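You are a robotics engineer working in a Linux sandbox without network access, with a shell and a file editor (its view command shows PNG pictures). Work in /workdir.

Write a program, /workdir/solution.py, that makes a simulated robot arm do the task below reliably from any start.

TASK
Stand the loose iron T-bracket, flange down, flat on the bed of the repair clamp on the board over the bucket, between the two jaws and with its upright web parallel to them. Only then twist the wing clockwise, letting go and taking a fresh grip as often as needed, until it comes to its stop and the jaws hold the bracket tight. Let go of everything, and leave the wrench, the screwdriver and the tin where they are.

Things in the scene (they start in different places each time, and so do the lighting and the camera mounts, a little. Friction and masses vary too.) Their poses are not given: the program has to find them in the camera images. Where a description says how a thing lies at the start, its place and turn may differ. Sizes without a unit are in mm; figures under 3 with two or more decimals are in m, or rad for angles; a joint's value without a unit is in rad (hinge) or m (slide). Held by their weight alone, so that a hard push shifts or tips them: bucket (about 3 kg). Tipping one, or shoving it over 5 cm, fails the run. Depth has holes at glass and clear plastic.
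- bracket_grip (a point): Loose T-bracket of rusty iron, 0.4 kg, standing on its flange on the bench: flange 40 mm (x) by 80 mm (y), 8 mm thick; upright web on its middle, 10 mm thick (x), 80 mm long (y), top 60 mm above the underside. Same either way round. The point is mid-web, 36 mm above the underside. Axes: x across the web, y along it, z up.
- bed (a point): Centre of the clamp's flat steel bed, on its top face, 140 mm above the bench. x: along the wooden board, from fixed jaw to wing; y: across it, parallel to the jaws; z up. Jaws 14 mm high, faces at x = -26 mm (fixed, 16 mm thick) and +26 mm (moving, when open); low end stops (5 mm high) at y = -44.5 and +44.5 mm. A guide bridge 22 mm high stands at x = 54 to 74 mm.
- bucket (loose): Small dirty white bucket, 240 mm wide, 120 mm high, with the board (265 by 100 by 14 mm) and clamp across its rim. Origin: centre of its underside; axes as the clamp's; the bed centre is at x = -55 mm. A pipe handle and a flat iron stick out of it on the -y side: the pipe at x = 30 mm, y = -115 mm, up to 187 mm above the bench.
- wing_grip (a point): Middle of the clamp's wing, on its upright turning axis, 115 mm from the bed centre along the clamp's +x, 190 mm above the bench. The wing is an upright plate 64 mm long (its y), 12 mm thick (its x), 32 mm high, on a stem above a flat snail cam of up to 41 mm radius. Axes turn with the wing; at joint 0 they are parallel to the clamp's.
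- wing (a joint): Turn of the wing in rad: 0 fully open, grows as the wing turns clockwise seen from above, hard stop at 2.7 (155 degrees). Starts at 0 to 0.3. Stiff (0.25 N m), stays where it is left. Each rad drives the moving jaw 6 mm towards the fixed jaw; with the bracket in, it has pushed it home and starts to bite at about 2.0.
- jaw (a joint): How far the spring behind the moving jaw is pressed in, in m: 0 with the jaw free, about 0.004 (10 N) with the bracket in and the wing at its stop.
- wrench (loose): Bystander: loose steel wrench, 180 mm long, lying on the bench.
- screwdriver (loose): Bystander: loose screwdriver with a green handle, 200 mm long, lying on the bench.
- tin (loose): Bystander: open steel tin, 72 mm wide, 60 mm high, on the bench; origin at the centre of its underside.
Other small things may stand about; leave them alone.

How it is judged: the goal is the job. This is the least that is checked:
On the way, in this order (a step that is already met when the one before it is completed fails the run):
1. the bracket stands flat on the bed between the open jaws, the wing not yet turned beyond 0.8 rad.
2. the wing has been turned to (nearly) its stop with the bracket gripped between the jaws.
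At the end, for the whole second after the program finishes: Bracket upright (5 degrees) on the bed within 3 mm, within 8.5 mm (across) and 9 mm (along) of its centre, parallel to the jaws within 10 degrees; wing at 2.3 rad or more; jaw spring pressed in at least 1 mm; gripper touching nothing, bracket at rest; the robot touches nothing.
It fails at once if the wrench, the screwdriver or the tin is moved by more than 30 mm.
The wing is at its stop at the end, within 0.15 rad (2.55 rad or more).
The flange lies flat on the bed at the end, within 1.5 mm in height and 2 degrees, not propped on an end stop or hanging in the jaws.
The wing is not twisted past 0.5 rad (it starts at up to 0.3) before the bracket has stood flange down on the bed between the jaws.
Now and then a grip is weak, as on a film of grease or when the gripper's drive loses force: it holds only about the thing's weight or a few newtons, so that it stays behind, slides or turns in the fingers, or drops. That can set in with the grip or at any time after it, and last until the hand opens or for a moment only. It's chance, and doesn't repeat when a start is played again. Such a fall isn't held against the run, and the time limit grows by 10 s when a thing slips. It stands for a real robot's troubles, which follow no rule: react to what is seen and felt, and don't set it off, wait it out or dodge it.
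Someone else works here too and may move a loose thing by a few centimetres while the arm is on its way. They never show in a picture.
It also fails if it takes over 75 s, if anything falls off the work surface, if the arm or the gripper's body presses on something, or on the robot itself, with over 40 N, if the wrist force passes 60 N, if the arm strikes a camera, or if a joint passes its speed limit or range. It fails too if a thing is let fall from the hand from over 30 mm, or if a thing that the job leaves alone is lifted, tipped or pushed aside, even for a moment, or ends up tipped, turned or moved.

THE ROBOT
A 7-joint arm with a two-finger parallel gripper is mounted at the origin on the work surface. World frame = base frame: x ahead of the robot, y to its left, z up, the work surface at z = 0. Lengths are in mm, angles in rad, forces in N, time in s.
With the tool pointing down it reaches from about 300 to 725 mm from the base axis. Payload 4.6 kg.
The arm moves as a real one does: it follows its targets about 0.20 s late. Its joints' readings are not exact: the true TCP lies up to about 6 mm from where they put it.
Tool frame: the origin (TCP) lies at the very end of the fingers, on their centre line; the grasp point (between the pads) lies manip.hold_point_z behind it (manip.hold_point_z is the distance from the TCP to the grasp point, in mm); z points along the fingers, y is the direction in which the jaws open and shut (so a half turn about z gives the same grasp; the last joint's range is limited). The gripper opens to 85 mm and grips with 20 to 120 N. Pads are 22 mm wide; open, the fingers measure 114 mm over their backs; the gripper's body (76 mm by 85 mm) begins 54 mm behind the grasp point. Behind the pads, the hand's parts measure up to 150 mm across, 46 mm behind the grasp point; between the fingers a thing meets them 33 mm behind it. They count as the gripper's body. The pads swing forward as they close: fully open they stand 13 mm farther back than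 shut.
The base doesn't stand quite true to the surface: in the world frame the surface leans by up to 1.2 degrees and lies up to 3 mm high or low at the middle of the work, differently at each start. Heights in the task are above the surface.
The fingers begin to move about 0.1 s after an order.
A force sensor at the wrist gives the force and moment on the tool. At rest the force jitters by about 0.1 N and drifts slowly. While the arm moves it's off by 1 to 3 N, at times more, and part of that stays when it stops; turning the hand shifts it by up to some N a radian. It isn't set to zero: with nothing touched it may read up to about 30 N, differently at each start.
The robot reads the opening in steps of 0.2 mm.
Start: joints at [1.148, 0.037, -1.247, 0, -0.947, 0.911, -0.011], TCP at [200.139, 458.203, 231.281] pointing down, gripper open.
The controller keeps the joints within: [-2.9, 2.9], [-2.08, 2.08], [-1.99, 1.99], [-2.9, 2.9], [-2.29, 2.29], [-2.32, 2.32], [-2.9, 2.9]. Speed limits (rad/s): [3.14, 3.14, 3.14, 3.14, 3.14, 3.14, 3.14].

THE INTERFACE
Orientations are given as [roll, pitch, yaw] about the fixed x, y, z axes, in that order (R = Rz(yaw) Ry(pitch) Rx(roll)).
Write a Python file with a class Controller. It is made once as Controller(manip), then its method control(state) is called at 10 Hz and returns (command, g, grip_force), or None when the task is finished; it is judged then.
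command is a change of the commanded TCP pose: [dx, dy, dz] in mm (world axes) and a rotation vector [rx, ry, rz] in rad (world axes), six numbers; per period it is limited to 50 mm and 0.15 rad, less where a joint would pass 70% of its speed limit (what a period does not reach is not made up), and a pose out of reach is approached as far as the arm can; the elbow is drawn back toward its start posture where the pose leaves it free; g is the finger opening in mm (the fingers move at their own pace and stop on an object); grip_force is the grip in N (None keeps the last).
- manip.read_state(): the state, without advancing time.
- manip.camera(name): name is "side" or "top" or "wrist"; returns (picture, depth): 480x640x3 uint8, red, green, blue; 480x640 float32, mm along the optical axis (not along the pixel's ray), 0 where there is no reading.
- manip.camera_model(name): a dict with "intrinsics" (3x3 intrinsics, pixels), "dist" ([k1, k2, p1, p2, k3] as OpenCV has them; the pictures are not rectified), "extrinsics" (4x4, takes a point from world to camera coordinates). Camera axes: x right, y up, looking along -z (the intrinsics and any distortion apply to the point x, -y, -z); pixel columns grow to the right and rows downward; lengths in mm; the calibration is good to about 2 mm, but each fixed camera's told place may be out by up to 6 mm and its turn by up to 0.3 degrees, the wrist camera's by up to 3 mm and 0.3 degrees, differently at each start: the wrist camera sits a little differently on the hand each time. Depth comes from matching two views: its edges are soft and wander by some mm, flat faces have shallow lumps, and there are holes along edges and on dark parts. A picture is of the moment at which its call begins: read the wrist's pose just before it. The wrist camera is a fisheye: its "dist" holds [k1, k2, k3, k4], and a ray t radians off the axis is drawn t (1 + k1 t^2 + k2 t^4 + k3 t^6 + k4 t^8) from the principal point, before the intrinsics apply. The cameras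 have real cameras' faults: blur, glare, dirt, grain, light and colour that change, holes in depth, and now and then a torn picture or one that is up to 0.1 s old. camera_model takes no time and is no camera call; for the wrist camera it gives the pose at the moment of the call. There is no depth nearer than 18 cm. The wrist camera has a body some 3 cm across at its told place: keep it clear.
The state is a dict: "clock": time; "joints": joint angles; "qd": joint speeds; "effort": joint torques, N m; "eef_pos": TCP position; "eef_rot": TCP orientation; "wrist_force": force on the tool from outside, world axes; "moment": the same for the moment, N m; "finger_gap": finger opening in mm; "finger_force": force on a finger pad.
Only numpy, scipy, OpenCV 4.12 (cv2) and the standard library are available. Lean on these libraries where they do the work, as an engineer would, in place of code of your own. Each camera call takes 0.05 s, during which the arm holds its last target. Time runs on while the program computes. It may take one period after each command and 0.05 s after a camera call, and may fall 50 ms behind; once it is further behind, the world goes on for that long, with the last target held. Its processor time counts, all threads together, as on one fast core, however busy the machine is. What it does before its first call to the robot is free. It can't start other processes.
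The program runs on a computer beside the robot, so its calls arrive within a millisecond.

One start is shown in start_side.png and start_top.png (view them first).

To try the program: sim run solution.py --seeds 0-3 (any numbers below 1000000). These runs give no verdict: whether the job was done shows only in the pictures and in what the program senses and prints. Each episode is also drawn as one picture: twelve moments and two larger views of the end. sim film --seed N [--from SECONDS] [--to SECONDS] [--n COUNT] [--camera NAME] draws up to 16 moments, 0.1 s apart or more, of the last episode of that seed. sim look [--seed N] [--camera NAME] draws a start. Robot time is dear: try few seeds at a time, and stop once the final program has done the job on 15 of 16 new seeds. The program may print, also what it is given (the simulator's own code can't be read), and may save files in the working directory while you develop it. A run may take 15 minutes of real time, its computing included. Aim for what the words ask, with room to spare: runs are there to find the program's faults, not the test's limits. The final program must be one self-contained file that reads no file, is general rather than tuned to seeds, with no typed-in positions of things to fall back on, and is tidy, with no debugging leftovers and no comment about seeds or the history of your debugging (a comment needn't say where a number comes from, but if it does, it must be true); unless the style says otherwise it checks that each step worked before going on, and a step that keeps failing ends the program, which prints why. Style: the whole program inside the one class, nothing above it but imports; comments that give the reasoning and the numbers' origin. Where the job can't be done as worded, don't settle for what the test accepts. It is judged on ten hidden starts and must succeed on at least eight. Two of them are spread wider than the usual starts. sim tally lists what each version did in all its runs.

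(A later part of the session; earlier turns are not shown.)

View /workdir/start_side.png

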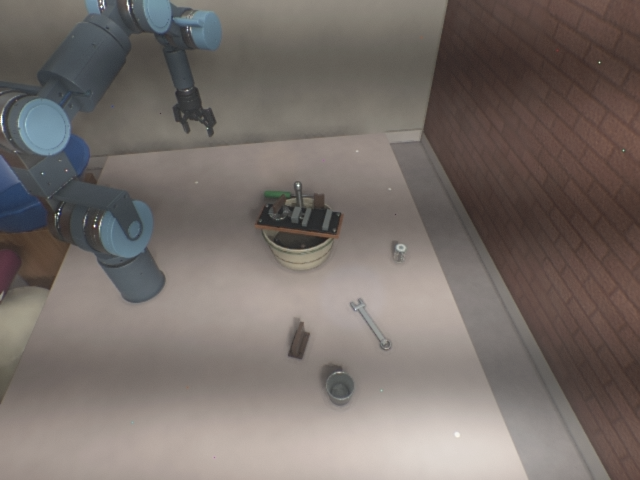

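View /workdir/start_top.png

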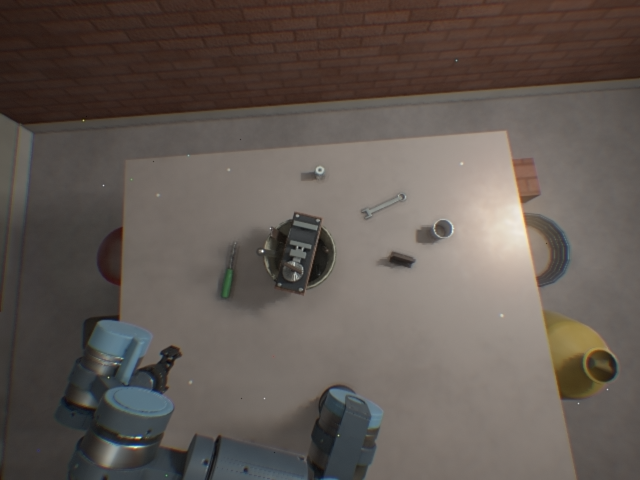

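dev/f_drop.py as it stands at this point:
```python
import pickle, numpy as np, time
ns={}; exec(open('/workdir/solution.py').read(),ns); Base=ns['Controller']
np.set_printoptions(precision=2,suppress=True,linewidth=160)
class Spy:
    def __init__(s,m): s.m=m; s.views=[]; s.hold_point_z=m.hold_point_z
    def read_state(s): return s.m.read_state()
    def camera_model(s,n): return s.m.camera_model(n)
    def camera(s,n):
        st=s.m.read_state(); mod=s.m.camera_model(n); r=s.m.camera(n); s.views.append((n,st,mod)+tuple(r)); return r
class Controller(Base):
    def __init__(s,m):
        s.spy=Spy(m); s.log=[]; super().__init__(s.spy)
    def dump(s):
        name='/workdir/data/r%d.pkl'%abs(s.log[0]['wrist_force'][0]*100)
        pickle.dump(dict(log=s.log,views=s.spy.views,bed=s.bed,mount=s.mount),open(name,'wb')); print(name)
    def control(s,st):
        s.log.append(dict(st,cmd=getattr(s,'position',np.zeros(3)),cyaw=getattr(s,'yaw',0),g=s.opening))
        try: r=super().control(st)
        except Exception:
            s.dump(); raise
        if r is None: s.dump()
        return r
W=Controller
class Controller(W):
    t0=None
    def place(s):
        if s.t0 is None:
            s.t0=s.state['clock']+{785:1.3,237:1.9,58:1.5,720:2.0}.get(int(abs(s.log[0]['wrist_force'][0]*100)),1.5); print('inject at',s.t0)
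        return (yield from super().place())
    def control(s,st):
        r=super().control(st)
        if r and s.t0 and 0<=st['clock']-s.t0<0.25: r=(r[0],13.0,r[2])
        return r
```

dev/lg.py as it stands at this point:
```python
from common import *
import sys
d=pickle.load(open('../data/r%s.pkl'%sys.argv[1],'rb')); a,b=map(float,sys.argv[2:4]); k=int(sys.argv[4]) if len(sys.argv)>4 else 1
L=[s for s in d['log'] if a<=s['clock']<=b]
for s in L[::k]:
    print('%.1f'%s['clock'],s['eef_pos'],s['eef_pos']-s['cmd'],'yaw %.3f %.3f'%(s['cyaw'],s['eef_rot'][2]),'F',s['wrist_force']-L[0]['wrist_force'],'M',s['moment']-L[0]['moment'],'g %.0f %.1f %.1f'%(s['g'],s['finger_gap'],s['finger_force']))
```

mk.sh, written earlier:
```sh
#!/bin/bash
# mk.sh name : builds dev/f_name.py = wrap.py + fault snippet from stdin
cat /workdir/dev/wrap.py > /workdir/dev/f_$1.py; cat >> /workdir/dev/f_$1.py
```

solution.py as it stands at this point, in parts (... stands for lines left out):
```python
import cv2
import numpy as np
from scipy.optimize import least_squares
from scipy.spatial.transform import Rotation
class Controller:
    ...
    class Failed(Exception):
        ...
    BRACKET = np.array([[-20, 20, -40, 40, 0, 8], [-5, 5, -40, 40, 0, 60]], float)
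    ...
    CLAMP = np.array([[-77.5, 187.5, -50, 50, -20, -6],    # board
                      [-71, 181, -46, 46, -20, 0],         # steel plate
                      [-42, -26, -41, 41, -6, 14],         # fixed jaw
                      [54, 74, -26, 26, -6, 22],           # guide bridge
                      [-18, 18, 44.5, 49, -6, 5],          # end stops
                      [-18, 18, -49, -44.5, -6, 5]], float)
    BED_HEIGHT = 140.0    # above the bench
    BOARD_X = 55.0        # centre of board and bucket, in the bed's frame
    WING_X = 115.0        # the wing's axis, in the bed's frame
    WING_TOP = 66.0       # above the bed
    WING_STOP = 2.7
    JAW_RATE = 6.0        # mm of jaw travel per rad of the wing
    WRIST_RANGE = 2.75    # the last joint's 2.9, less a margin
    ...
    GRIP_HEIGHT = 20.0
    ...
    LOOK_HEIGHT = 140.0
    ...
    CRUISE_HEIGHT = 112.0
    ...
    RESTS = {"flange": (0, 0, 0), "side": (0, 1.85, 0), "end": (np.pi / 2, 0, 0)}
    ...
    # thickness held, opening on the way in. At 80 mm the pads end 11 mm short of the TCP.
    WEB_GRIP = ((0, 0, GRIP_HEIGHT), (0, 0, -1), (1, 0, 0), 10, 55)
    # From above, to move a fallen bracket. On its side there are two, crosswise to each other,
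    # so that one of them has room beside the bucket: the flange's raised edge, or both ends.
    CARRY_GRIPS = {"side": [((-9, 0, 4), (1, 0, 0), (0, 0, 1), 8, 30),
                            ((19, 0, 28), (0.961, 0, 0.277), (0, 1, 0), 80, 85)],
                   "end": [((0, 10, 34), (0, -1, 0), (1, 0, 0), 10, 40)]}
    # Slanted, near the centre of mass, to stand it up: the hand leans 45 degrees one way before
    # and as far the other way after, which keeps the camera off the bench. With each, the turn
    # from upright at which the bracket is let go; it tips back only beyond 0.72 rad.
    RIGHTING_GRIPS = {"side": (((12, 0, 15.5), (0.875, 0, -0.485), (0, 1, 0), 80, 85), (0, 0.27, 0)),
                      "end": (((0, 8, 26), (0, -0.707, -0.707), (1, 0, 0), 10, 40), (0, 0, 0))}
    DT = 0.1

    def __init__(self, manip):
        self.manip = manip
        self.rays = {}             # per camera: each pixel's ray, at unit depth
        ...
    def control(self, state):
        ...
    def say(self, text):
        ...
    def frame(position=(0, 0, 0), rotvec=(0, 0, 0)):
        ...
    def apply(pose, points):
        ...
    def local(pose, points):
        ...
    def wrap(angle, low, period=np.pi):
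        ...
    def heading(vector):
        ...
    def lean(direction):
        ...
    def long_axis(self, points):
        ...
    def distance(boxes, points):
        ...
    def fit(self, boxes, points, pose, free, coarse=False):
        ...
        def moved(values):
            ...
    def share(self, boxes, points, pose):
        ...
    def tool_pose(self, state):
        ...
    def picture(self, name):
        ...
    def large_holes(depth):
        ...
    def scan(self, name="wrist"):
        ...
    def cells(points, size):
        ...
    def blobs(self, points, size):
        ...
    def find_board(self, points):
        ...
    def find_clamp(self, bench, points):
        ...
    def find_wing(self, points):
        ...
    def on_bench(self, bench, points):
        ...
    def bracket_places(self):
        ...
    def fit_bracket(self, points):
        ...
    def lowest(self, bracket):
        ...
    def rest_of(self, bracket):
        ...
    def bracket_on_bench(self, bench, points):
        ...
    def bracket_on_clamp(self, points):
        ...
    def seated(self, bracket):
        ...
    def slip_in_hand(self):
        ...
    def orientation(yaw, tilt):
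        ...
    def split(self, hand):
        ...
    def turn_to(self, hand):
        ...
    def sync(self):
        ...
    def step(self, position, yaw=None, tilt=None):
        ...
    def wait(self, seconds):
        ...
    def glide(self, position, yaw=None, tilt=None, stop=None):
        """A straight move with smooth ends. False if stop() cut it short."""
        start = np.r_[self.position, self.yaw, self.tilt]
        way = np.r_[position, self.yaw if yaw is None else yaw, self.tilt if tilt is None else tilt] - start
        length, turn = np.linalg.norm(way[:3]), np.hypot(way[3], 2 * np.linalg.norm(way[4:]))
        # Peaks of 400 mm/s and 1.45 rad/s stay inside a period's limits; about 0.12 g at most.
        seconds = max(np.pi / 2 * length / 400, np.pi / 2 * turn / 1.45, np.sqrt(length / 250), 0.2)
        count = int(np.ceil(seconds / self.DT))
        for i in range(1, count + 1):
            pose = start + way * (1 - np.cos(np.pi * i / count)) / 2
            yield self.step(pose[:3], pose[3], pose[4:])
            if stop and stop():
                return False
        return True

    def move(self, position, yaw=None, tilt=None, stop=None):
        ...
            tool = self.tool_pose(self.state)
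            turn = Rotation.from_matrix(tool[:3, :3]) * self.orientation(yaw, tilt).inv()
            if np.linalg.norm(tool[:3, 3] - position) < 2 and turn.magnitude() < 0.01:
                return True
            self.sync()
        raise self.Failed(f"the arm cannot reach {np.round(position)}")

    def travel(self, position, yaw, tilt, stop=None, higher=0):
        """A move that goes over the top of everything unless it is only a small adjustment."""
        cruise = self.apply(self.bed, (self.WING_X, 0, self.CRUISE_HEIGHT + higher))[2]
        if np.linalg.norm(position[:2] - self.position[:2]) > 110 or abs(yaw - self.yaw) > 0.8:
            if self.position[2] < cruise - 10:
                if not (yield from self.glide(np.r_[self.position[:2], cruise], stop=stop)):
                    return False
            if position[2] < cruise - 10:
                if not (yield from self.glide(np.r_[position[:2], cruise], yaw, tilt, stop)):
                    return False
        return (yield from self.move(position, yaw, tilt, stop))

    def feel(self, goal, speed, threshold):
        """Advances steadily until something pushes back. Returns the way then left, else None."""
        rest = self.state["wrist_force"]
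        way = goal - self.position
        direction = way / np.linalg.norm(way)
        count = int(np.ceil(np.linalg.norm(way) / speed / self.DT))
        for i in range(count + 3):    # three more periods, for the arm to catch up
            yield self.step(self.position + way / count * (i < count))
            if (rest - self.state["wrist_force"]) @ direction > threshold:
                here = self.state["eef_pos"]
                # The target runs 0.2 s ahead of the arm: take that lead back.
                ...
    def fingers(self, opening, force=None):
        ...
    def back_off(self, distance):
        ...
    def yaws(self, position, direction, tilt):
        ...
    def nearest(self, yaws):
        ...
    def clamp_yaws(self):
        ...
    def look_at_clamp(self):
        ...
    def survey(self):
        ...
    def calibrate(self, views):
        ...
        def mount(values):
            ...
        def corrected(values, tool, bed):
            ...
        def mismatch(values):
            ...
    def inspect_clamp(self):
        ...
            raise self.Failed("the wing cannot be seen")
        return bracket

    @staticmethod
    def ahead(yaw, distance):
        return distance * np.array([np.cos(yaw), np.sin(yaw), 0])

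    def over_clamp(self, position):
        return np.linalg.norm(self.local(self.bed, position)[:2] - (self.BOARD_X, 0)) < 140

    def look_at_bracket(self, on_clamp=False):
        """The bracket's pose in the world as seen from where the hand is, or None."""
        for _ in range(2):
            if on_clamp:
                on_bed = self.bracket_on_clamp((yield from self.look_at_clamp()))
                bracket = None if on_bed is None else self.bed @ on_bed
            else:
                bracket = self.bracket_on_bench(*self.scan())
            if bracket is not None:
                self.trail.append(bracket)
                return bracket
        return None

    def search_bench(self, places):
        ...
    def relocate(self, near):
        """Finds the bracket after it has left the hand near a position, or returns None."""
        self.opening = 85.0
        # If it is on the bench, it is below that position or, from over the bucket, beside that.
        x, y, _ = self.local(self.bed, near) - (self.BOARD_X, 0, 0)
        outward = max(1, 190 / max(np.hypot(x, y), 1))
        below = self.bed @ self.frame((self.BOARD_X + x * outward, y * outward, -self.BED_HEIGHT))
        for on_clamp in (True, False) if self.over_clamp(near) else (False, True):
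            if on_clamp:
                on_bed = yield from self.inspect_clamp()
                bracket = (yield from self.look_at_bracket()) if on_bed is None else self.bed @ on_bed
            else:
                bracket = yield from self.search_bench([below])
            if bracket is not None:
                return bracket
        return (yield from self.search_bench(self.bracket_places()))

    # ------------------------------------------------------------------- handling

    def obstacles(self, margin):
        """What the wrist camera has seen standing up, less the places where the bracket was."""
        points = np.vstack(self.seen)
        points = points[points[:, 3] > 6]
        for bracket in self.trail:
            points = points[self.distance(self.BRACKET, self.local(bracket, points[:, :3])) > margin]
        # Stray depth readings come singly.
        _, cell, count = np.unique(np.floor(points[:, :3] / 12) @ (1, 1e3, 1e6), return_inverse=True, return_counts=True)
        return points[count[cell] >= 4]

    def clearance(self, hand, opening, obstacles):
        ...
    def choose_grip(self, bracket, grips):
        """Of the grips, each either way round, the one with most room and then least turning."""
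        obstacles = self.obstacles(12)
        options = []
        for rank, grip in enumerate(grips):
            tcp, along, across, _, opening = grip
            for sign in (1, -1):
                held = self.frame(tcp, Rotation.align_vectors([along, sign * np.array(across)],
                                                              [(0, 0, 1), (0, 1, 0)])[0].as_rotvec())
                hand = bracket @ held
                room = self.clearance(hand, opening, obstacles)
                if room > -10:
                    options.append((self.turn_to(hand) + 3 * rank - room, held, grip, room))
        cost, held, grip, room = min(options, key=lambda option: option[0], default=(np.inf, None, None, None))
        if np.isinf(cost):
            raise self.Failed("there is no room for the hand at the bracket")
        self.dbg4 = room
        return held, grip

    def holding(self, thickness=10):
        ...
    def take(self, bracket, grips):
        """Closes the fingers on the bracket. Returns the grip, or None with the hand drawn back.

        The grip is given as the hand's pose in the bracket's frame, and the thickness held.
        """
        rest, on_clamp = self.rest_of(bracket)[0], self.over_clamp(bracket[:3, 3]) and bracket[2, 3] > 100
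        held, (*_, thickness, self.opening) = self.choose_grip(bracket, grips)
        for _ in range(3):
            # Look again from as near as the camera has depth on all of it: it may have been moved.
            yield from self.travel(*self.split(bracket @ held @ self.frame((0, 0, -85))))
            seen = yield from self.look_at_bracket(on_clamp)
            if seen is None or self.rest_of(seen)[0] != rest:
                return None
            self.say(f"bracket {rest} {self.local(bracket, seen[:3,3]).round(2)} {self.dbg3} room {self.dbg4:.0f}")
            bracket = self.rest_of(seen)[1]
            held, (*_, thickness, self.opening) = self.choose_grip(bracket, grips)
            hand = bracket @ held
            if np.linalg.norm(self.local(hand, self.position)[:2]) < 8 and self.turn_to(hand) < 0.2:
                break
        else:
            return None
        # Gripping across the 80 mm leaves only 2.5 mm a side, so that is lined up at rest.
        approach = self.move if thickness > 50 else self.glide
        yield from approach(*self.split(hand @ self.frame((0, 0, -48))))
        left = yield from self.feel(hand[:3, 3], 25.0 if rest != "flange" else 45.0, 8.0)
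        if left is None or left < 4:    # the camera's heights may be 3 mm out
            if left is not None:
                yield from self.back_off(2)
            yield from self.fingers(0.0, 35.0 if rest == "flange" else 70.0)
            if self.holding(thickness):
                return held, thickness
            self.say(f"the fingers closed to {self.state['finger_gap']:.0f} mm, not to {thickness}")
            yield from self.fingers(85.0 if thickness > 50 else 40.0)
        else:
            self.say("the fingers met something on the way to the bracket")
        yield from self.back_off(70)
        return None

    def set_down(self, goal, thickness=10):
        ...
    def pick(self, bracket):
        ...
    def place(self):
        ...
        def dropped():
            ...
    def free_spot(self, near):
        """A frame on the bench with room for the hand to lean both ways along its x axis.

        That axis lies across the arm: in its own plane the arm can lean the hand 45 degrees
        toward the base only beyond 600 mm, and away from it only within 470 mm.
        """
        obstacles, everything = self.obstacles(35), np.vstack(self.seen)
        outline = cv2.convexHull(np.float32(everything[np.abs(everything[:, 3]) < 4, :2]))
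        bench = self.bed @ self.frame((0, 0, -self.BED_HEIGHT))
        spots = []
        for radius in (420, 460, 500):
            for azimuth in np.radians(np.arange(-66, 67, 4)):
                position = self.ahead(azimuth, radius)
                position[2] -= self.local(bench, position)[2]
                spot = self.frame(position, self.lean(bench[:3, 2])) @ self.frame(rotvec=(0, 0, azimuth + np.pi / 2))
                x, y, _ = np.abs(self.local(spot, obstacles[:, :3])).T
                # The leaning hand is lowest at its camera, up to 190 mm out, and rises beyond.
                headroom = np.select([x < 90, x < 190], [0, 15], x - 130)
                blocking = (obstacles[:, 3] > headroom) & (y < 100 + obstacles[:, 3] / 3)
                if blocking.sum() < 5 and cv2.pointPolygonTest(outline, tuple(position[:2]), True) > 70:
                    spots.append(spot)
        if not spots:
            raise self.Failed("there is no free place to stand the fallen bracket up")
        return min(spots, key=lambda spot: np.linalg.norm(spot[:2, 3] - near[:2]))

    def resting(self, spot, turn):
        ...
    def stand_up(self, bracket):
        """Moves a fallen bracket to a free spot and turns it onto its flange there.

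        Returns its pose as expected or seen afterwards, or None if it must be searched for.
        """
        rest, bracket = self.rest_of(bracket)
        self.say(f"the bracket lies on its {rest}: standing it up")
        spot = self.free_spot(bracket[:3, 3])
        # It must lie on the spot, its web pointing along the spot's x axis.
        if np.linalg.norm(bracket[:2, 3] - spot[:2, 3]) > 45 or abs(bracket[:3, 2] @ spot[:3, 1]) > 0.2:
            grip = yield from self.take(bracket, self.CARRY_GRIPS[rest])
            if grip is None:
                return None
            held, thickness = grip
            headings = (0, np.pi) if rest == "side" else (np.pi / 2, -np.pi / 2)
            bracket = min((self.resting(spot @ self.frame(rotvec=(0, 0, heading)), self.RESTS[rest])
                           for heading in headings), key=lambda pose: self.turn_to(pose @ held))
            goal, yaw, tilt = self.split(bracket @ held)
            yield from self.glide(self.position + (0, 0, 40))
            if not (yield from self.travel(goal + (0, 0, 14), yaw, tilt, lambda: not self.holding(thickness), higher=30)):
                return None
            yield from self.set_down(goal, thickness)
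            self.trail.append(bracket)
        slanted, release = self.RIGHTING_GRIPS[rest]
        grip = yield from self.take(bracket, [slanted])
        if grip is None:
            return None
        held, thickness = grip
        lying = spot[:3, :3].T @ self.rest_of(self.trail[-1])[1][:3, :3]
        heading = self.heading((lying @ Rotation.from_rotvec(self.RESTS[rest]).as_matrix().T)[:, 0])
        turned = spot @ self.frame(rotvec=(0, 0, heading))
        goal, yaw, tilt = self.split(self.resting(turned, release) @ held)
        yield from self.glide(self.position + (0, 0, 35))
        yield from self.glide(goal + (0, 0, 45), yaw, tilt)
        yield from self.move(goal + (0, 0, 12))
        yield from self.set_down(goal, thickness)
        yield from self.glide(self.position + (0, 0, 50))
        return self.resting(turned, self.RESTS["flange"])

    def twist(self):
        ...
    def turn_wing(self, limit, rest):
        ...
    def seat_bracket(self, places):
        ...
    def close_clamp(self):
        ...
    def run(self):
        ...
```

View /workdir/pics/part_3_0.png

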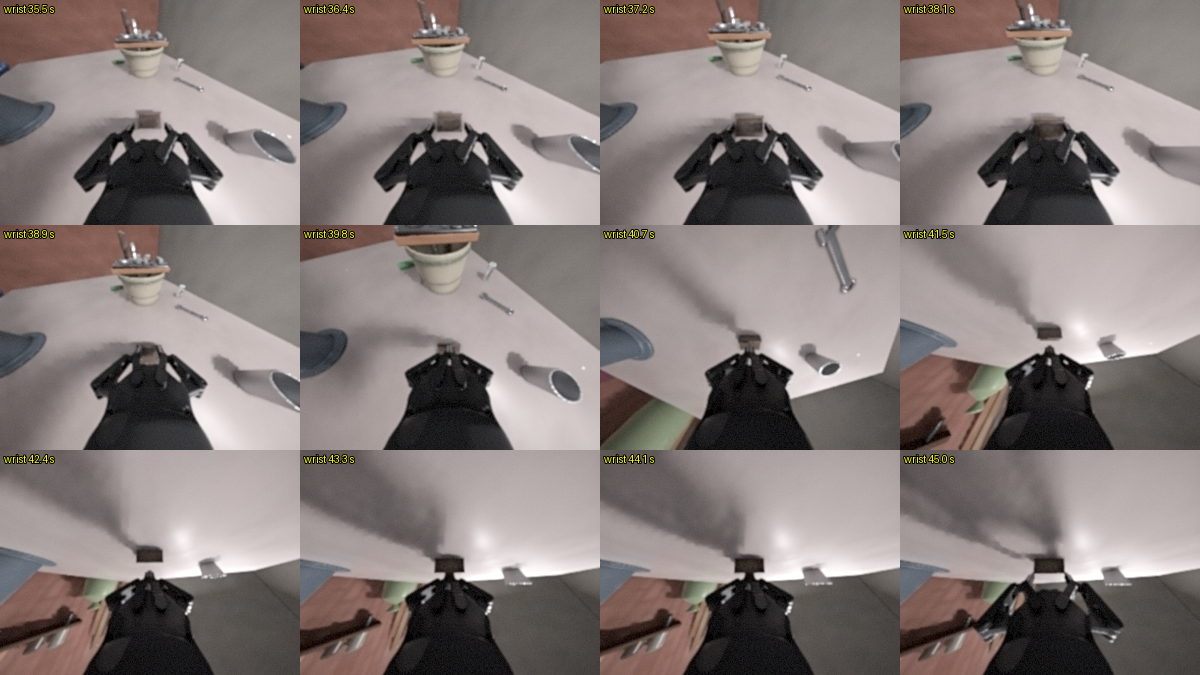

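```bash
cd /workdir; python3 - <<'E'
s=open('solution.py').read()
def rep(a,b):
    global s
    assert s.count(a)==1,a
    s=s.replace(a,b)
def between(a,b,new):
    global s
    i=s.index(a); j=s.index(b,i); s=s[:i]+new+s[j:]
rep("(((12, 0, 15.5), (0.875","(((16, 0, 4), (0.875")
rep("# Slanted, near the centre of mass, to stand it up: the hand","# Slanted, to stand it up, with the pads 4 mm or more off the bench: the hand")
rep("np.hypot(way[3], 2 * np.linalg.norm(way[4:]))","np.hypot(way[3], 1.4 * np.linalg.norm(way[4:]))")
between("    def travel(","    def feel(",'''    def travel(self, position, yaw, tilt, stop=None, higher=0):
        """A move that goes over the top of everything, unless it is a short one with room."""
        cruise = self.apply(self.bed, (self.WING_X, 0, self.CRUISE_HEIGHT + higher))[2]
        swings_by_bucket = abs(yaw - self.yaw) > 0.8 and self.from_bucket(position) < 300
        if np.linalg.norm(position[:2] - self.position[:2]) > 110 or swings_by_bucket:
            if self.position[2] < cruise - 10:
                if not (yield from self.glide(np.r_[self.position[:2], cruise], stop=stop)):
                    return False
            if position[2] < cruise - 10:
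                if not (yield from self.glide(np.r_[position[:2], cruise], yaw, tilt, stop)):
                    return False
        return (yield from self.move(position, yaw, tilt, stop))

    def from_bucket(self, points):
        """Distance from the bucket's axis. The board's corners are 142 mm out."""
        return np.linalg.norm(self.local(self.bed, points)[..., :2] - (self.BOARD_X, 0), axis=-1)

''')
between("    def over_clamp(","    def look_at_bracket","")
rep("if self.over_clamp(near) else","if self.from_bucket(near) < 140 else")
rep("self.rest_of(bracket)[0], self.over_clamp(bracket[:3, 3]) and bracket[2, 3] > 100","self.rest_of(bracket)[0], bracket[2, 3] > self.BED_HEIGHT / 2")
between("    def obstacles(","        for bracket in self.trail",'''    def obstacles(self, points, margin):
        """Those of the points seen that stand up, less the places where the bracket was."""
        points = points[points[:, 3] > 6]
''')
rep('''        obstacles = self.obstacles(12)
''','''        # The latest scan, and the bucket from all of them: from near by it has no depth.
        earlier = np.vstack(self.seen)
        obstacles = self.obstacles(np.vstack([self.seen[-1], earlier[self.from_bucket(earlier[:, :3]) < 150]]), 12)
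''')
rep('''        obstacles, everything = self.obstacles(35), np.vstack(self.seen)
''','''        everything = np.vstack(self.seen)
        obstacles = self.obstacles(everything, 35)    # 35 mm: it may have been moved between looks
''')
rep("if room > -10:","if room > -15:    # the boxes are generous")
between("        # Gripping across the 80 mm","        if left is None or left < 4",'''        if thickness > 50:    # only 2.5 mm to spare on each side: line up at rest, go in slowly
            yield from self.move(*self.split(hand @ self.frame((0, 0, -38))))
        else:
            yield from self.glide(*self.split(hand @ self.frame((0, 0, -48))))
        left = yield from self.feel(hand[:3, 3], 22.0 if thickness > 50 else 45.0, 8.0)
''')
rep('35.0 if rest == "flange" else 70.0','35.0 if rest == "flange" else 50.0')
rep('''        yield from self.glide(self.position + (0, 0, 35))
        yield from self.glide(goal + (0, 0, 45), yaw, tilt)
        yield from self.move(goal + (0, 0, 12))
        yield from self.set_down(goal, thickness)
        yield from self.glide(self.position + (0, 0, 50))
''','''        # Lifted 30 mm, its corners swing clear of the bench.
        yield from self.glide(self.position + (0, 0, 30))
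        yield from self.glide(goal + (0, 0, 30), yaw, tilt, lambda: not self.holding(thickness))
        if not self.holding(thickness):
            self.say("the bracket fell from the hand")
            yield from self.glide(self.position + (0, 0, 80))
            return None
        yield from self.move(goal + (0, 0, 10))
        yield from self.set_down(goal, thickness)
        yield from self.glide(self.position + (0, 0, 50))
''')
rep('''            yield from self.glide(self.position + (0, 0, 40))
            if not (yield from self.travel(goal + (0, 0, 14), yaw, tilt, lambda: not self.holding(thickness), higher=30)):
''','''            yield from self.glide(self.position + (0, 0, 40))
            # On end it hangs 30 mm lower than when it is held by the web.
            if not (yield from self.travel(goal + (0, 0, 12), yaw, tilt, lambda: not self.holding(thickness), 30)):
                self.say("the bracket fell from the hand")
''')
open('solution.py','w').write(s)
E
sed -i 's/720:2.0/720:1.1/' dev/f_drop.py; sim run dev/f_drop.py --seeds 0,1,3,4
```

```text
seed 0: ran (70.01 s, 0.66 s of it while the program computed)
  peaks (forces smoothed over 0.04 s; joint_speed as a share of its limit): {'wrist_N': 20.63, 'joint_speed': 0.63}
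  printed:
      6.6 s  mount [ 2.55 -0.93 -0.33  0.2 ] 1.53 [0.95]
      9.6 s  bracket flange [-0.4  -1.71 -0.27] (0.99, 1942, array([42.81, 83.49, 57.65])) room 15
     13.1 s  in hand -3.1 -0.0 34.0
    inject at 14.4083
     14.9 s  the bracket fell from the hand
     16.1 s  wing 0.125 (438, array([113.75,   1.41,  65.1 ])) bed [644.73  88.13 139.36] 157.7 bracket none
     16.1 s  wing 0.117 (453, array([114.1 ,   2.21,  65.09])) bed [644.87  88.04 139.36] 157.8 bracket none
     16.1 s  wing 0.129 (453, array([114.01,   2.02,  65.21])) bed [644.8   87.98 139.35] 157.8 bracket none
     16.1 s  the bracket lies on its side: standing it up
     19.2 s  bracket side [ 2.   -2.31  2.73] (1.0, 2968, array([38.56, 83.78, 63.78])) room 15
     27.6 s  contact 2.700668758086728
     31.1 s  bracket side [ 2.09  1.11 -0.87] (1.0, 4272, array([28.9 , 84.84, 62.98])) room 15
     39.4 s  contact 4.33116678954867
     43.4 s  bracket flange [-5.12 -1.03 -2.14] (0.99, 1836, array([42.93, 83.51, 57.68])) room 15
     46.9 s  in hand -3.5 0.8 34.2
     49.8 s  bed [ 0.14 -0.47 -0.16] [0.96] in hand -4.7 0.9 34.2
     53.1 s  contact 5.293942581849937
     55.4 s  wing 0.120 (451, array([113.74,   2.4 ,  65.12])) bed [644.46  88.09 139.42] 157.8 bracket [-0.7 -1.  -0.2] [-0.  -0.6  1.2] (0.99, 1699, array([43.72, 82.36, 57.58]))
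     55.4 s  the bracket is seated
     59.1 s  wing shift [ 0.33 -0.47 -0.35] [0.93]
     66.3 s  felt the wing's stop
     66.3 s  turned to 2.730
     68.6 s  wing 2.680 (433, array([113.58,   1.38,  65.07])) bed [644.33  87.55 139.42] 157.0 bracket [-5.7  0.2 -0.1] [ 0.1 -0.2  1.2] (1.0, 1529, array([25.5 , 80.87, 57.98]))
     68.6 s  done: the wing stands at 2.68 rad with the bracket between the jaws
    /workdir/data/r785.pkl
seed 1: ran (52.15 s, 0.45 s of it while the program computed)
  peaks (forces smoothed over 0.04 s; joint_speed as a share of its limit): {'wrist_N': 21.16, 'joint_speed': 0.46}
  printed:
      6.3 s  mount [ 2.49  1.87 -0.05  0.25] 0.42 [0.96]
     10.4 s  bracket flange [ 0.65 -0.34  0.7 ] (0.98, 1769, array([42.13, 83.04, 57.92])) room 15
     13.9 s  in hand -3.8 0.9 34.2
    inject at 15.775
     16.3 s  the bracket fell from the hand
     19.4 s  bracket flange [1.23 0.79 0.17] (0.99, 1697, array([42.19, 81.32, 58.07])) room 15
     22.8 s  the bracket stayed behind
     25.5 s  bracket flange [0.55 0.39 0.64] (0.99, 1800, array([42.76, 83.08, 58.13])) room 15
     29.0 s  in hand -3.9 0.8 34.0
     31.8 s  bed [ 0.18 -0.21  0.43] [0.96] in hand -2.2 0.1 34.0
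     35.1 s  contact 5.314415539617049
     37.4 s  wing 0.074 (444, array([114.35,   2.62,  65.44])) bed [622.92 220.98 132.13] -159.4 bracket [-1.   0.9 -0.1] [-0.2 -0.1 -0.2] (1.0, 1651, array([40.91, 84.07, 57.78]))
     37.4 s  the bracket is seated
     41.2 s  wing shift [-0.57  0.12 -0.23] [0.91]
     48.4 s  felt the wing's stop
     48.4 s  turned to 2.725
     50.7 s  wing 2.699 (470, array([113.52,   1.3 ,  65.46])) bed [623.76 220.42 132.1 ] -159.7 bracket [-6.3  0.   0. ] [-0.   0.2 -0.3] (1.0, 1526, array([25.04, 82.88, 57.89]))
     50.7 s  done: the wing stands at 2.70 rad with the bracket between the jaws
    /workdir/data/r237.pkl
seed 3: ran (21.57 s, 0.23 s of it while the program computed)
  peaks (forces smoothed over 0.04 s; joint_speed as a share of its limit): {'wrist_N': 12.11, 'joint_speed': 0.54}; upsets: ['bracket was moved 25 mm at 7.6 s']
  printed:
      6.7 s  mount [ 1.12 -0.45 -0.17  0.25] 1.52 [0.95]
      9.7 s  bracket flange [-0.09 -0.45 -0.01] (0.99, 1818, array([42.3 , 83.32, 58.27])) room 15
     13.2 s  in hand -1.5 0.8 34.0
    inject at 14.325
     14.8 s  the bracket fell from the hand
     15.8 s  the bracket lies on its side: standing it up
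     20.3 s  giving up: the arm cannot reach [322. -90. 101.]
    /workdir/data/r720.pkl
seed 4: ran (71.38 s, 0.57 s of it while the program computed)
  peaks (forces smoothed over 0.04 s; joint_speed as a share of its limit): {'wrist_N': 28.62, 'joint_speed': 0.54}
  printed:
      6.7 s  mount [ 0.68 -0.38 -0.02  0.23] 1.58 [0.96]
      9.8 s  bracket flange [-0.88  0.42 -0.33] (0.99, 1792, array([41.86, 83.25, 57.53])) room 15
     13.3 s  in hand -4.6 0.9 34.2
    inject at 14.7917
     15.2 s  the bracket fell from the hand
     16.4 s  wing 0.183 (462, array([113.62,   0.31,  65.23])) bed [591.7   12.29 135.39] 161.0 bracket none
     16.4 s  wing 0.180 (430, array([113.52,  -0.71,  65.09])) bed [591.48  12.01 135.41] 161.1 bracket none
     16.4 s  wing 0.179 (442, array([113.59,  -0.85,  65.14])) bed [591.51  11.94 135.38] 161.0 bracket none
     16.4 s  the bracket lies on its side: standing it up
     19.4 s  bracket side [ 4.18  1.8  -1.61] (0.99, 2926, array([38.02, 83.04, 61.58])) room 15
     28.1 s  contact 2.5110277331341138
     31.6 s  bracket side [ 0.77 -1.77 -2.64] (1.0, 4112, array([29.05, 84.91, 63.11])) room 15
     39.9 s  contact 3.0174223116685885
     43.9 s  bracket flange [-10.64   0.13  -2.66] (0.98, 1679, array([42.24, 83.13, 57.75])) room 15
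     44.7 s  bracket flange [ 0.01  0.31 -0.06] (0.99, 1793, array([42.59, 83.74, 58.36])) room 15
     48.2 s  in hand -3.3 1.4 34.5
     51.3 s  bed [ 0.1  -0.17 -0.08] [0.95] in hand -0.9 1.2 34.3
     54.6 s  contact 5.056892421295024
     56.9 s  wing 0.172 (436, array([113.53,  -0.1 ,  65.15])) bed [591.3   12.08 135.42] 161.1 bracket [-1.2 -0.2 -0.1] [ 0.  -0.1 -0.3] (1.0, 1651, array([42.48, 83.87, 57.79]))
     56.9 s  the bracket is seated
     60.6 s  wing shift [-0.18  1.07 -0.31] [0.92]
     67.6 s  felt the wing's stop
     67.6 s  turned to 2.727
     69.9 s  wing 2.680 (443, array([113.83,   0.74,  65.21])) bed [591.14  10.91 135.49] 160.7 bracket [-4.9  0.2 -0.2] [-0.3 -0.9 -0.4] (1.0, 1511, array([24.67, 81.97, 57.55]))
     69.9 s  done: the wing stands at 2.68 rad with the bracket between the jaws
    /workdir/data/r1778.pkl
seed 0 drawn, picture: /workdir/pics/film_31_0.png
seed 1 drawn, picture: /workdir/pics/film_31_1.png
seed 3 drawn, picture: /workdir/pics/film_31_3.png
seed 4 drawn, picture: /workdir/pics/film_31_4.png
4 run
```

```bash
cd /workdir/dev; python3 lg.py 237 20.8 23.2; sim film --seed 1 --from 21.3 --to 23.2 --n 8 --camera wrist
```

```text
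20.8 [506.11 -87.03  27.96] [0.34 0.16 8.3 ] yaw -0.920 -0.920 F [0. 0. 0.] M [0. 0. 0.] g 55 54.9 0.0
20.9 [505.98 -87.03  23.59] [0.31 0.16 8.29] yaw -0.920 -0.920 F [ 0.17 -0.31 -0.29] M [-0.01 -0.01 -0.01] g 55 54.9 0.0
21.0 [505.86 -87.06  19.41] [0.19 0.14 4.11] yaw -0.920 -0.920 F [ 0.29  0.21 -0.55] M [-0.   -0.   -0.01] g 55 54.9 0.0
21.1 [505.7  -87.04  16.97] [0.03 0.16 1.67] yaw -0.920 -0.920 F [ 0.12  0.25 -0.37] M [ 0.01 -0.01 -0.01] g 55 54.9 0.0
21.2 [505.75 -87.06  16.07] [0.08 0.14 0.77] yaw -0.920 -0.920 F [ 0.09 -0.04 -0.71] M [ 0. -0. -0.] g 55 54.9 0.0
21.3 [505.8  -87.06  15.74] [0.14 0.14 0.44] yaw -0.920 -0.920 F [ 0.22  0.12 -0.35] M [ 0.01 -0.01 -0.  ] g 0 54.9 0.0
21.4 [505.8  -87.06  15.61] [0.14 0.13 0.31] yaw -0.920 -0.920 F [ 0.31  0.12 -0.28] M [ 0.    0.   -0.01] g 0 41.7 0.0
21.5 [505.79 -87.07  15.53] [0.12 0.13 0.23] yaw -0.920 -0.920 F [ 0.21  0.16 -0.3 ] M [ 0.01 -0.02 -0.01] g 0 26.7 0.0
21.6 [505.81 -87.05  15.49] [0.14 0.15 0.19] yaw -0.920 -0.920 F [ 0.13  0.04 -0.45] M [-0.   -0.   -0.01] g 0 11.7 0.0
21.7 [505.93 -87.1   15.53] [0.27 0.09 0.23] yaw -0.920 -0.920 F [-1.89  0.66 10.05] M [ 0.14  0.36 -0.  ] g 0 9.6 35.9
21.8 [505.95 -87.08  15.54] [0.28 0.11 0.24] yaw -0.920 -0.920 F [-1.64  0.97 10.06] M [ 0.14  0.36 -0.  ] g 0 9.6 35.9
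21.9 [505.94 -87.1   15.5 ] [ 0.28  0.09 -4.48] yaw -0.920 -0.920 F [-0.22 -0.07 -1.57] M [ 0.01  0.06 -0.  ] g 0 9.8 14.4
22.0 [505.69 -87.04  16.94] [  0.03   0.16 -15.86] yaw -0.920 -0.920 F [ 0.52  0.41 -2.12] M [ 0.08 -0.12 -0.01] g 0 9.9 10.6
22.1 [505.42 -87.02  24.58] [ -0.25   0.18 -25.72] yaw -0.920 -0.920 F [ 0.99  0.75 -2.59] M [ 0.11 -0.13 -0.01] g 0 9.9 9.0
22.2 [505.75 -87.1   37.8 ] [  0.09   0.1  -30.  ] yaw -0.920 -0.920 F [ 1.38  0.24 -1.33] M [ 0.07 -0.1  -0.01] g 0 9.9 5.6
22.3 [506.17 -87.17  53.65] [  0.5    0.02 -26.96] yaw -0.920 -0.920 F [ 0.94  0.4  -1.52] M [ 0.09 -0.12 -0.01] g 0 9.5 9.9
22.4 [506.28 -87.21  68.19] [  0.61  -0.01 -17.1 ] yaw -0.920 -0.920 F [ 0.68 -0.38 -0.05] M [-0.   -0.   -0.02] g 0 0.2 0.0
22.5 [506.3  -87.24  78.03] [ 0.64 -0.04 -7.27] yaw -0.920 -0.920 F [ 0.04 -0.29  0.45] M [ 0.01  0.   -0.  ] g 0 0.0 0.0
22.6 [506.07 -87.18  82.56] [ 0.4   0.01 -2.73] yaw -0.920 -0.920 F [-0.17 -0.08  0.04] M [ 0.02 -0.   -0.01] g 0 0.0 0.0
22.7 [505.8  -87.13  84.2 ] [ 0.13  0.07 -1.09] yaw -0.920 -0.920 F [ 0.47 -0.1  -0.33] M [ 0.    0.01 -0.01] g 0 0.0 0.0
22.8 [505.66 -87.11  84.83] [-0.01  0.09 -0.47] yaw -0.920 -0.920 F [ 0.37  0.08 -0.39] M [ 0.   -0.01 -0.  ] g 0 0.0 0.0
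22.9 [505.59 -87.11  85.31] [ 0.13 -0.79 -4.9 ] yaw -0.929 -0.920 F [ 0.47  0.11 -0.51] M [-0.    0.   -0.01] g 85 0.0 0.0
23.0 [505.37 -86.89  88.  ] [  0.49  -3.1  -16.35] yaw -0.954 -0.926 F [ 0.23 -0.09 -1.13] M [-0.   -0.   -0.01] g 85 13.4 0.0
23.1 [505.01 -85.35  96.35] [  1.03  -5.43 -29.68] yaw -0.993 -0.941 F [-0.39  0.07 -2.34] M [-0.01 -0.01 -0.  ] g 85 28.4 0.0
picture: /workdir/dev/pics/part_0_1.png
```

```bash
cd /workdir; rm -rf dev/pics; python3 - <<'E'
s=open('solution.py').read()
def rep(a,b):
    global s
    assert s.count(a)==1,a
    s=s.replace(a,b)
rep('''                if room > -15:    # the boxes are generous
                    options.append((self.turn_to(hand) + 3 * rank - room, held, grip, room))
''','''                # The wrist, 368 mm behind the TCP, should stay within the arm's 300 to 725 mm.
                wrist = np.linalg.norm(self.apply(hand, (0, 0, -400))[:2])
                stretch = max(300 - wrist, wrist - 725, 0)
                if room > -15:    # the boxes are generous
                    options.append((self.turn_to(hand) + 3 * rank - room + stretch, held, grip, room))
''')
s=s.replace("# The wrist, 368 mm behind the TCP, should stay within the arm's 300 to 725 mm.","# A leaning hand moves the wrist, some 400 mm behind the TCP; keep that in reach.")
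open('solution.py','w').write(s)
E
dev/mk.sh mis <<'E'
W=Controller
class Controller(W):
    n=0; tw=None; tp=None
    def key(s): return int(abs(s.log[0]['wrist_force'][0]*100))
    def look_at_clamp(s):
        p=yield from super().look_at_clamp()
        if s.holding() and s.opening==0 and s.n==0:
            s.n=1; off={364:(0,8,0),816:(-11,0,0),426:(12,0,0)}[s.key()]; print('inject bed offset',off); s.bed=s.bed@s.frame(off)
        return p
    def turn_wing(s,*a):
        if s.tw is None and s.key()==364: s.tw=s.state['clock']+1.5; print('inject weak wing',s.tw)
        yield from super().turn_wing(*a)
    def take(s,*a):
        r=yield from super().take(*a)
        if s.tp is None and s.key()==426: s.tp=s.state['clock']; print('inject slide',s.tp)
        return r
    def control(s,st):
        r=super().control(st)
        if r and s.tw and 0<=st['clock']-s.tw<1.0: r=(r[0],max(r[1],17.0),r[2])
        if r and s.tp and 0<=st['clock']-s.tp<0.25: r=(r[0],11.0,r[2])
        return r
E
dev/mk.sh end <<'E'
W=Controller
class Controller(W):
    def seat_bracket(s,places):
        b=yield from s.search_bench(places)
        spot=s.free_spot(b[:3,3])
        held,_=yield from s.take(b,[s.WEB_GRIP])
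        t=min((spot@s.frame(rotvec=(0,0,h)) for h in(1.57,-1.57)),key=lambda p:s.turn_to(p@held))
        g,y,tl=s.split(t@held); yield from s.glide(s.position+(0,0,30)); yield from s.travel(g+(0,0,10),y,tl); yield from s.set_down(g)
        yield from s.glide(s.position+(0,0,30)); s.trail.append(t)
        gr=s.RIGHTING_GRIPS['end'][0]; held,_=s.choose_grip(t,[gr]); h=t@held
        yield from s.move(*s.split(h@s.frame((0,0,-70)))); yield from s.move(h[:3,3]); yield from s.fingers(0.)
        g,y,tl=s.split(s.resting(t,s.RESTS['end'])@held)
        yield from s.glide(s.position+(0,0,50)); yield from s.glide(g+(0,0,30),y,tl); yield from s.move(g+(0,0,8)); yield from s.set_down(g)
        yield from s.glide(s.position+(0,0,60)); s.say('injected: on end')
        yield from super().seat_bracket([t])
E
sim run dev/f_mis.py --seeds 5-7; sim run dev/f_end.py --seeds 2;  sim run dev/f_drop.py --seeds 3
```

```text
seed 5: ran (56.03 s, 0.82 s of it while the program computed)
  peaks (forces smoothed over 0.04 s; joint_speed as a share of its limit): {'wrist_N': 19.75, 'joint_speed': 0.49}
  printed:
      6.2 s  mount [-1.19 -0.76  0.16  0.11] 1.71 [0.97]
     10.0 s  bracket flange [-0.91 -0.31 -0.74] (0.99, 1560, array([42.9 , 81.96, 57.41])) room 15
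     13.5 s  in hand -3.3 0.0 37.4
    inject bed offset (0, 8, 0)
     16.8 s  bed [-0.17  7.78 -0.09] [0.96] in hand -2.3 0.5 37.4
     19.7 s  contact 10.070261650891048
     22.0 s  wing 0.026 (416, array([112.62,   2.2 ,  64.77])) bed [574.19 183.98 137.11] 170.2 bracket [-1.   9.8  2.4] [ 3.9 -0.2 -0.5] (0.99, 1494, array([42.08, 79.14, 61.71]))
     22.0 s  wing 0.021 (414, array([113.13,   0.89,  64.91])) bed [574.37 183.75 137.13] 170.0 bracket [-0.2  6.1  2. ] [ 4.  -1.  -0.3] (0.99, 1508, array([28.11, 81.83, 61.47]))
     22.0 s  wing 0.026 (418, array([112.68,   1.46,  64.9 ])) bed [574.35 184.   137.18] 170.2 bracket [-0.4  6.6  2.2] [ 3.9 -0.5 -0.2] (1.0, 1586, array([43.64, 81.26, 61.21]))
     23.4 s  bracket flange [-0.94  2.04 -0.18] (0.98, 1678, array([42.63, 82.65, 61.35])) room 15
     27.1 s  in hand -5.6 1.3 36.6
     27.8 s  bed [ 0.31 -0.45 -0.09] [0.96] in hand 0.8 2.4 36.6
     31.1 s  contact 5.180153484523178
     33.4 s  wing 0.019 (417, array([113.08,   0.91,  64.78])) bed [574.36 184.2  137.31] 169.9 bracket [-0.2 -0.4 -0.3] [ 0.2 -0.6  0.1] (1.0, 1597, array([43.19, 83.1 , 57.71]))
     33.4 s  the bracket is seated
     37.2 s  wing shift [ 0.4  -0.95 -0.72] [0.92]
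    inject weak wing 40.8583
     41.1 s  the grip on the wing has given way
     41.1 s  turned to 1.259
     44.6 s  wing 1.025 (390, array([111.33,  -1.58,  65.06])) bed [573.6  182.99 136.81] 169.6 bracket [-0.4 -0.7 -0.3] [ 0.3 -0.8 -0.1] (1.0, 1498, array([26.46, 81.76, 58.01]))
     46.3 s  wing shift [ 0.43  0.45 -0.35] [0.97]
     52.2 s  felt the wing's stop
     52.2 s  turned to 2.724
     54.5 s  wing 2.682 (424, array([112.27,   2.29,  64.97])) bed [573.64 183.08 137.16] 169.2 bracket [-5.3  1.2 -0.4] [ 0.1 -1.4  0.5] (1.0, 1522, array([25.66, 83.9 , 57.59]))
     54.5 s  done: the wing stands at 2.68 rad with the bracket between the jaws
    /workdir/data/r364.pkl
seed 6: ran (22.74 s, 0.24 s of it while the program computed)
  peaks (forces smoothed over 0.04 s; joint_speed as a share of its limit): {'wrist_N': 15.09, 'joint_speed': 0.44}
  printed:
      7.1 s  mount [ 1.26 -0.82 -0.08  0.26] 0.40 [0.95]
     10.1 s  bracket flange [-1.3   0.85  0.65] (0.99, 1844, array([42.82, 83.56, 58.17])) room 15
     13.6 s  in hand -2.3 0.6 34.3
    inject bed offset (-11, 0, 0)
     16.1 s  bed [-10.9   -0.37   0.39] [0.96] in hand -1.5 0.5 34.3
     18.5 s  contact 18.662249516201882
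     21.4 s  giving up: the wrist camera does not find the clamp
    /workdir/data/r816.pkl
seed 7: ran (38.05 s, 0.35 s of it while the program computed)
  peaks (forces smoothed over 0.04 s; joint_speed as a share of its limit): {'wrist_N': 34.18, 'joint_speed': 0.68}
  printed:
      6.5 s  mount [1.36 0.56 0.16 0.42] 1.00 [0.96]
     10.2 s  bracket flange [ 0.84 -1.01  0.72] (0.98, 1825, array([43.83, 83.86, 58.22])) room 15
    inject slide 12.6667
     13.7 s  in hand 32.8 -3.2 37.5
     13.7 s  the grip is weak or the bracket has slipped: setting it down for a fresh grip
     16.6 s  contact 29.66527320949607
     23.0 s  bracket flange [0.33 0.08 0.78] (0.99, 1654, array([43.  , 82.86, 58.48])) room 15
     26.4 s  in hand -3.9 0.5 34.0
    inject bed offset (12, 0, 0)
     29.4 s  bed [12.4   0.49  0.28] [0.96] in hand -6.1 0.8 34.0
     31.7 s  contact 18.287820338875544
     34.0 s  wing 0.288 (477, array([114.35,  -1.36,  65.68])) bed [604.12 115.63 137.26] 167.5 bracket [14.4 -0.3  8.6] [  0.3 -25.2   0.3] (0.99, 2671, array([30.73, 84.48, 63.29]))
     34.0 s  wing 0.279 (465, array([113.96,  -0.93,  65.63])) bed [603.8  115.82 137.24] 167.5 bracket [14.2  0.1  8.6] [  0.4 -25.4   0.1] (1.0, 2707, array([33.12, 84.57, 63.54]))
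     34.0 s  wing 0.280 (468, array([114.12,  -1.36,  65.66])) bed [604.09 115.82 137.26] 167.6 bracket [14.4  0.8  8.6] [ -0.  -25.4  -0. ] (1.0, 2526, array([29.41, 84.77, 64.07]))
     36.8 s  giving up: the arm cannot reach [634. 107. 241.]
    /workdir/data/r426.pkl
seed 5 drawn, picture: /workdir/pics/film_34_5.png
seed 6 drawn, picture: /workdir/pics/film_34_6.png
seed 7 drawn, picture: /workdir/pics/film_34_7.png
3 run
seed 2: ran (65.57 s, 0.32 s of it while the program computed)
  peaks (forces smoothed over 0.04 s; joint_speed as a share of its limit): {'wrist_N': 29.02, 'joint_speed': 0.45}; upsets: ['bracket was moved 19 mm at 8.6 s']
  printed:
      6.1 s  mount [ 3.62 -0.7   0.35  0.12] 1.00 [0.96]
      9.3 s  bracket flange [18.43  4.76  0.37] (0.99, 1841, array([42.9 , 83.54, 57.72])) room 15
     10.1 s  bracket flange [-0.68 -0.21  0.06] (0.99, 1917, array([42.29, 83.34, 57.94])) room 15
     15.1 s  contact 6.529862011571751
     24.2 s  contact 7.178482663608001
     25.9 s  injected: on end
     27.5 s  the bracket lies on its end: standing it up
     29.2 s  bracket end [-3.6   2.26  3.08] (0.84, 1248, array([37.14, 77.53, 56.54])) room 15
     35.4 s  contact 13.79771419186929
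     38.7 s  bracket flange [-1.11  3.21 -1.88] (1.0, 1869, array([42.87, 82.24, 57.81])) room 15
     42.2 s  in hand -3.3 0.1 34.0
     45.2 s  bed [ 0.03 -0.06  0.16] [0.95] in hand -4.7 0.5 34.0
     48.5 s  contact 5.208488840398832
     50.8 s  wing 0.051 (471, array([114.  ,   0.83,  65.27])) bed [499.43 148.7  135.42] 161.5 bracket [-1.3 -0.1 -0. ] [ 0.  -0.3  0.1] (1.0, 1640, array([42.83, 81.41, 57.87]))
     50.8 s  the bracket is seated
     54.6 s  wing shift [ 0.41  0.63 -0.15] [0.92]
     61.9 s  felt the wing's stop
     61.9 s  turned to 2.731
     64.2 s  wing 2.704 (426, array([113.26,   3.08,  65.32])) bed [499.98 146.9  135.36] 160.4 bracket [-4.8 -0.1 -0.1] [ 0.1 -0.7  0. ] (1.0, 1575, array([24.82, 82.97, 58.03]))
     64.2 s  done: the wing stands at 2.70 rad with the bracket between the jaws
    /workdir/data/r58.pkl
seed 2 drawn, picture: /workdir/pics/film_35_2.png
1 run
seed 3: ran (77.69 s, 0.39 s of it while the program computed)
  peaks (forces smoothed over 0.04 s; joint_speed as a share of its limit): {'wrist_N': 34.75, 'joint_speed': 0.56}; upsets: ['bracket was moved 25 mm at 7.6 s']
  printed:
      6.7 s  mount [ 1.26 -0.31 -0.14  0.23] 0.87 [0.95]
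      9.7 s  bracket flange [-0.82 -0.32 -0.06] (1.0, 1793, array([42.55, 82.63, 57.83])) room 15
     13.2 s  in hand -3.4 1.1 34.0
    inject at 14.316699999999999
     14.8 s  the bracket fell from the hand
     15.8 s  the bracket lies on its side: standing it up
     18.7 s  bracket side [ 1.34 -0.26 -2.19] (1.0, 3053, array([39.98, 83.19, 63.63])) room 15
     26.1 s  contact 3.045885743231665
     29.5 s  bracket side [ 1.77  0.94 -1.16] (0.99, 3921, array([23.27, 82.65, 64.36])) room 15
     34.1 s  the bracket fell from the hand
     36.4 s  the bracket lies on its side: standing it up
     38.5 s  bracket side [ 0.42  0.17 -4.01] (0.99, 3837, array([25.9 , 84.1 , 63.53])) room 15
     46.7 s  contact 4.170272782415356
     50.8 s  bracket flange [-6.16 -1.15 -1.9 ] (0.99, 1651, array([42.56, 82.94, 57.74])) room 15
     54.3 s  in hand 0.7 0.1 34.0
     57.4 s  bed [-0.28 -0.04  0.18] [0.95] in hand -2.0 0.6 34.0
     60.7 s  contact 5.3398681450245284
     63.0 s  wing 0.067 (454, array([113.76,   1.05,  65.11])) bed [606.74  43.31 134.62] -176.2 bracket [-1.  -0.2 -0.2] [ 0.3 -0.7  1.1] (1.0, 1597, array([43.28, 82.08, 57.98]))
     63.0 s  the bracket is seated
     66.8 s  wing shift [-0.21  1.   -0.32] [0.91]
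     73.9 s  felt the wing's stop
     73.9 s  turned to 2.725
     76.2 s  wing 2.710 (456, array([113.06,   1.84,  65.28])) bed [607.33  42.63 134.64] -176.6 bracket [-5.8 -0.2 -0.1] [-0.2 -0.5  0.1] (1.0, 1563, array([25.7 , 83.94, 58.07]))
     76.2 s  done: the wing stands at 2.71 rad with the bracket between the jaws
    /workdir/data/r720.pkl
seed 3 drawn, picture: /workdir/pics/film_36_3.png
1 run
```

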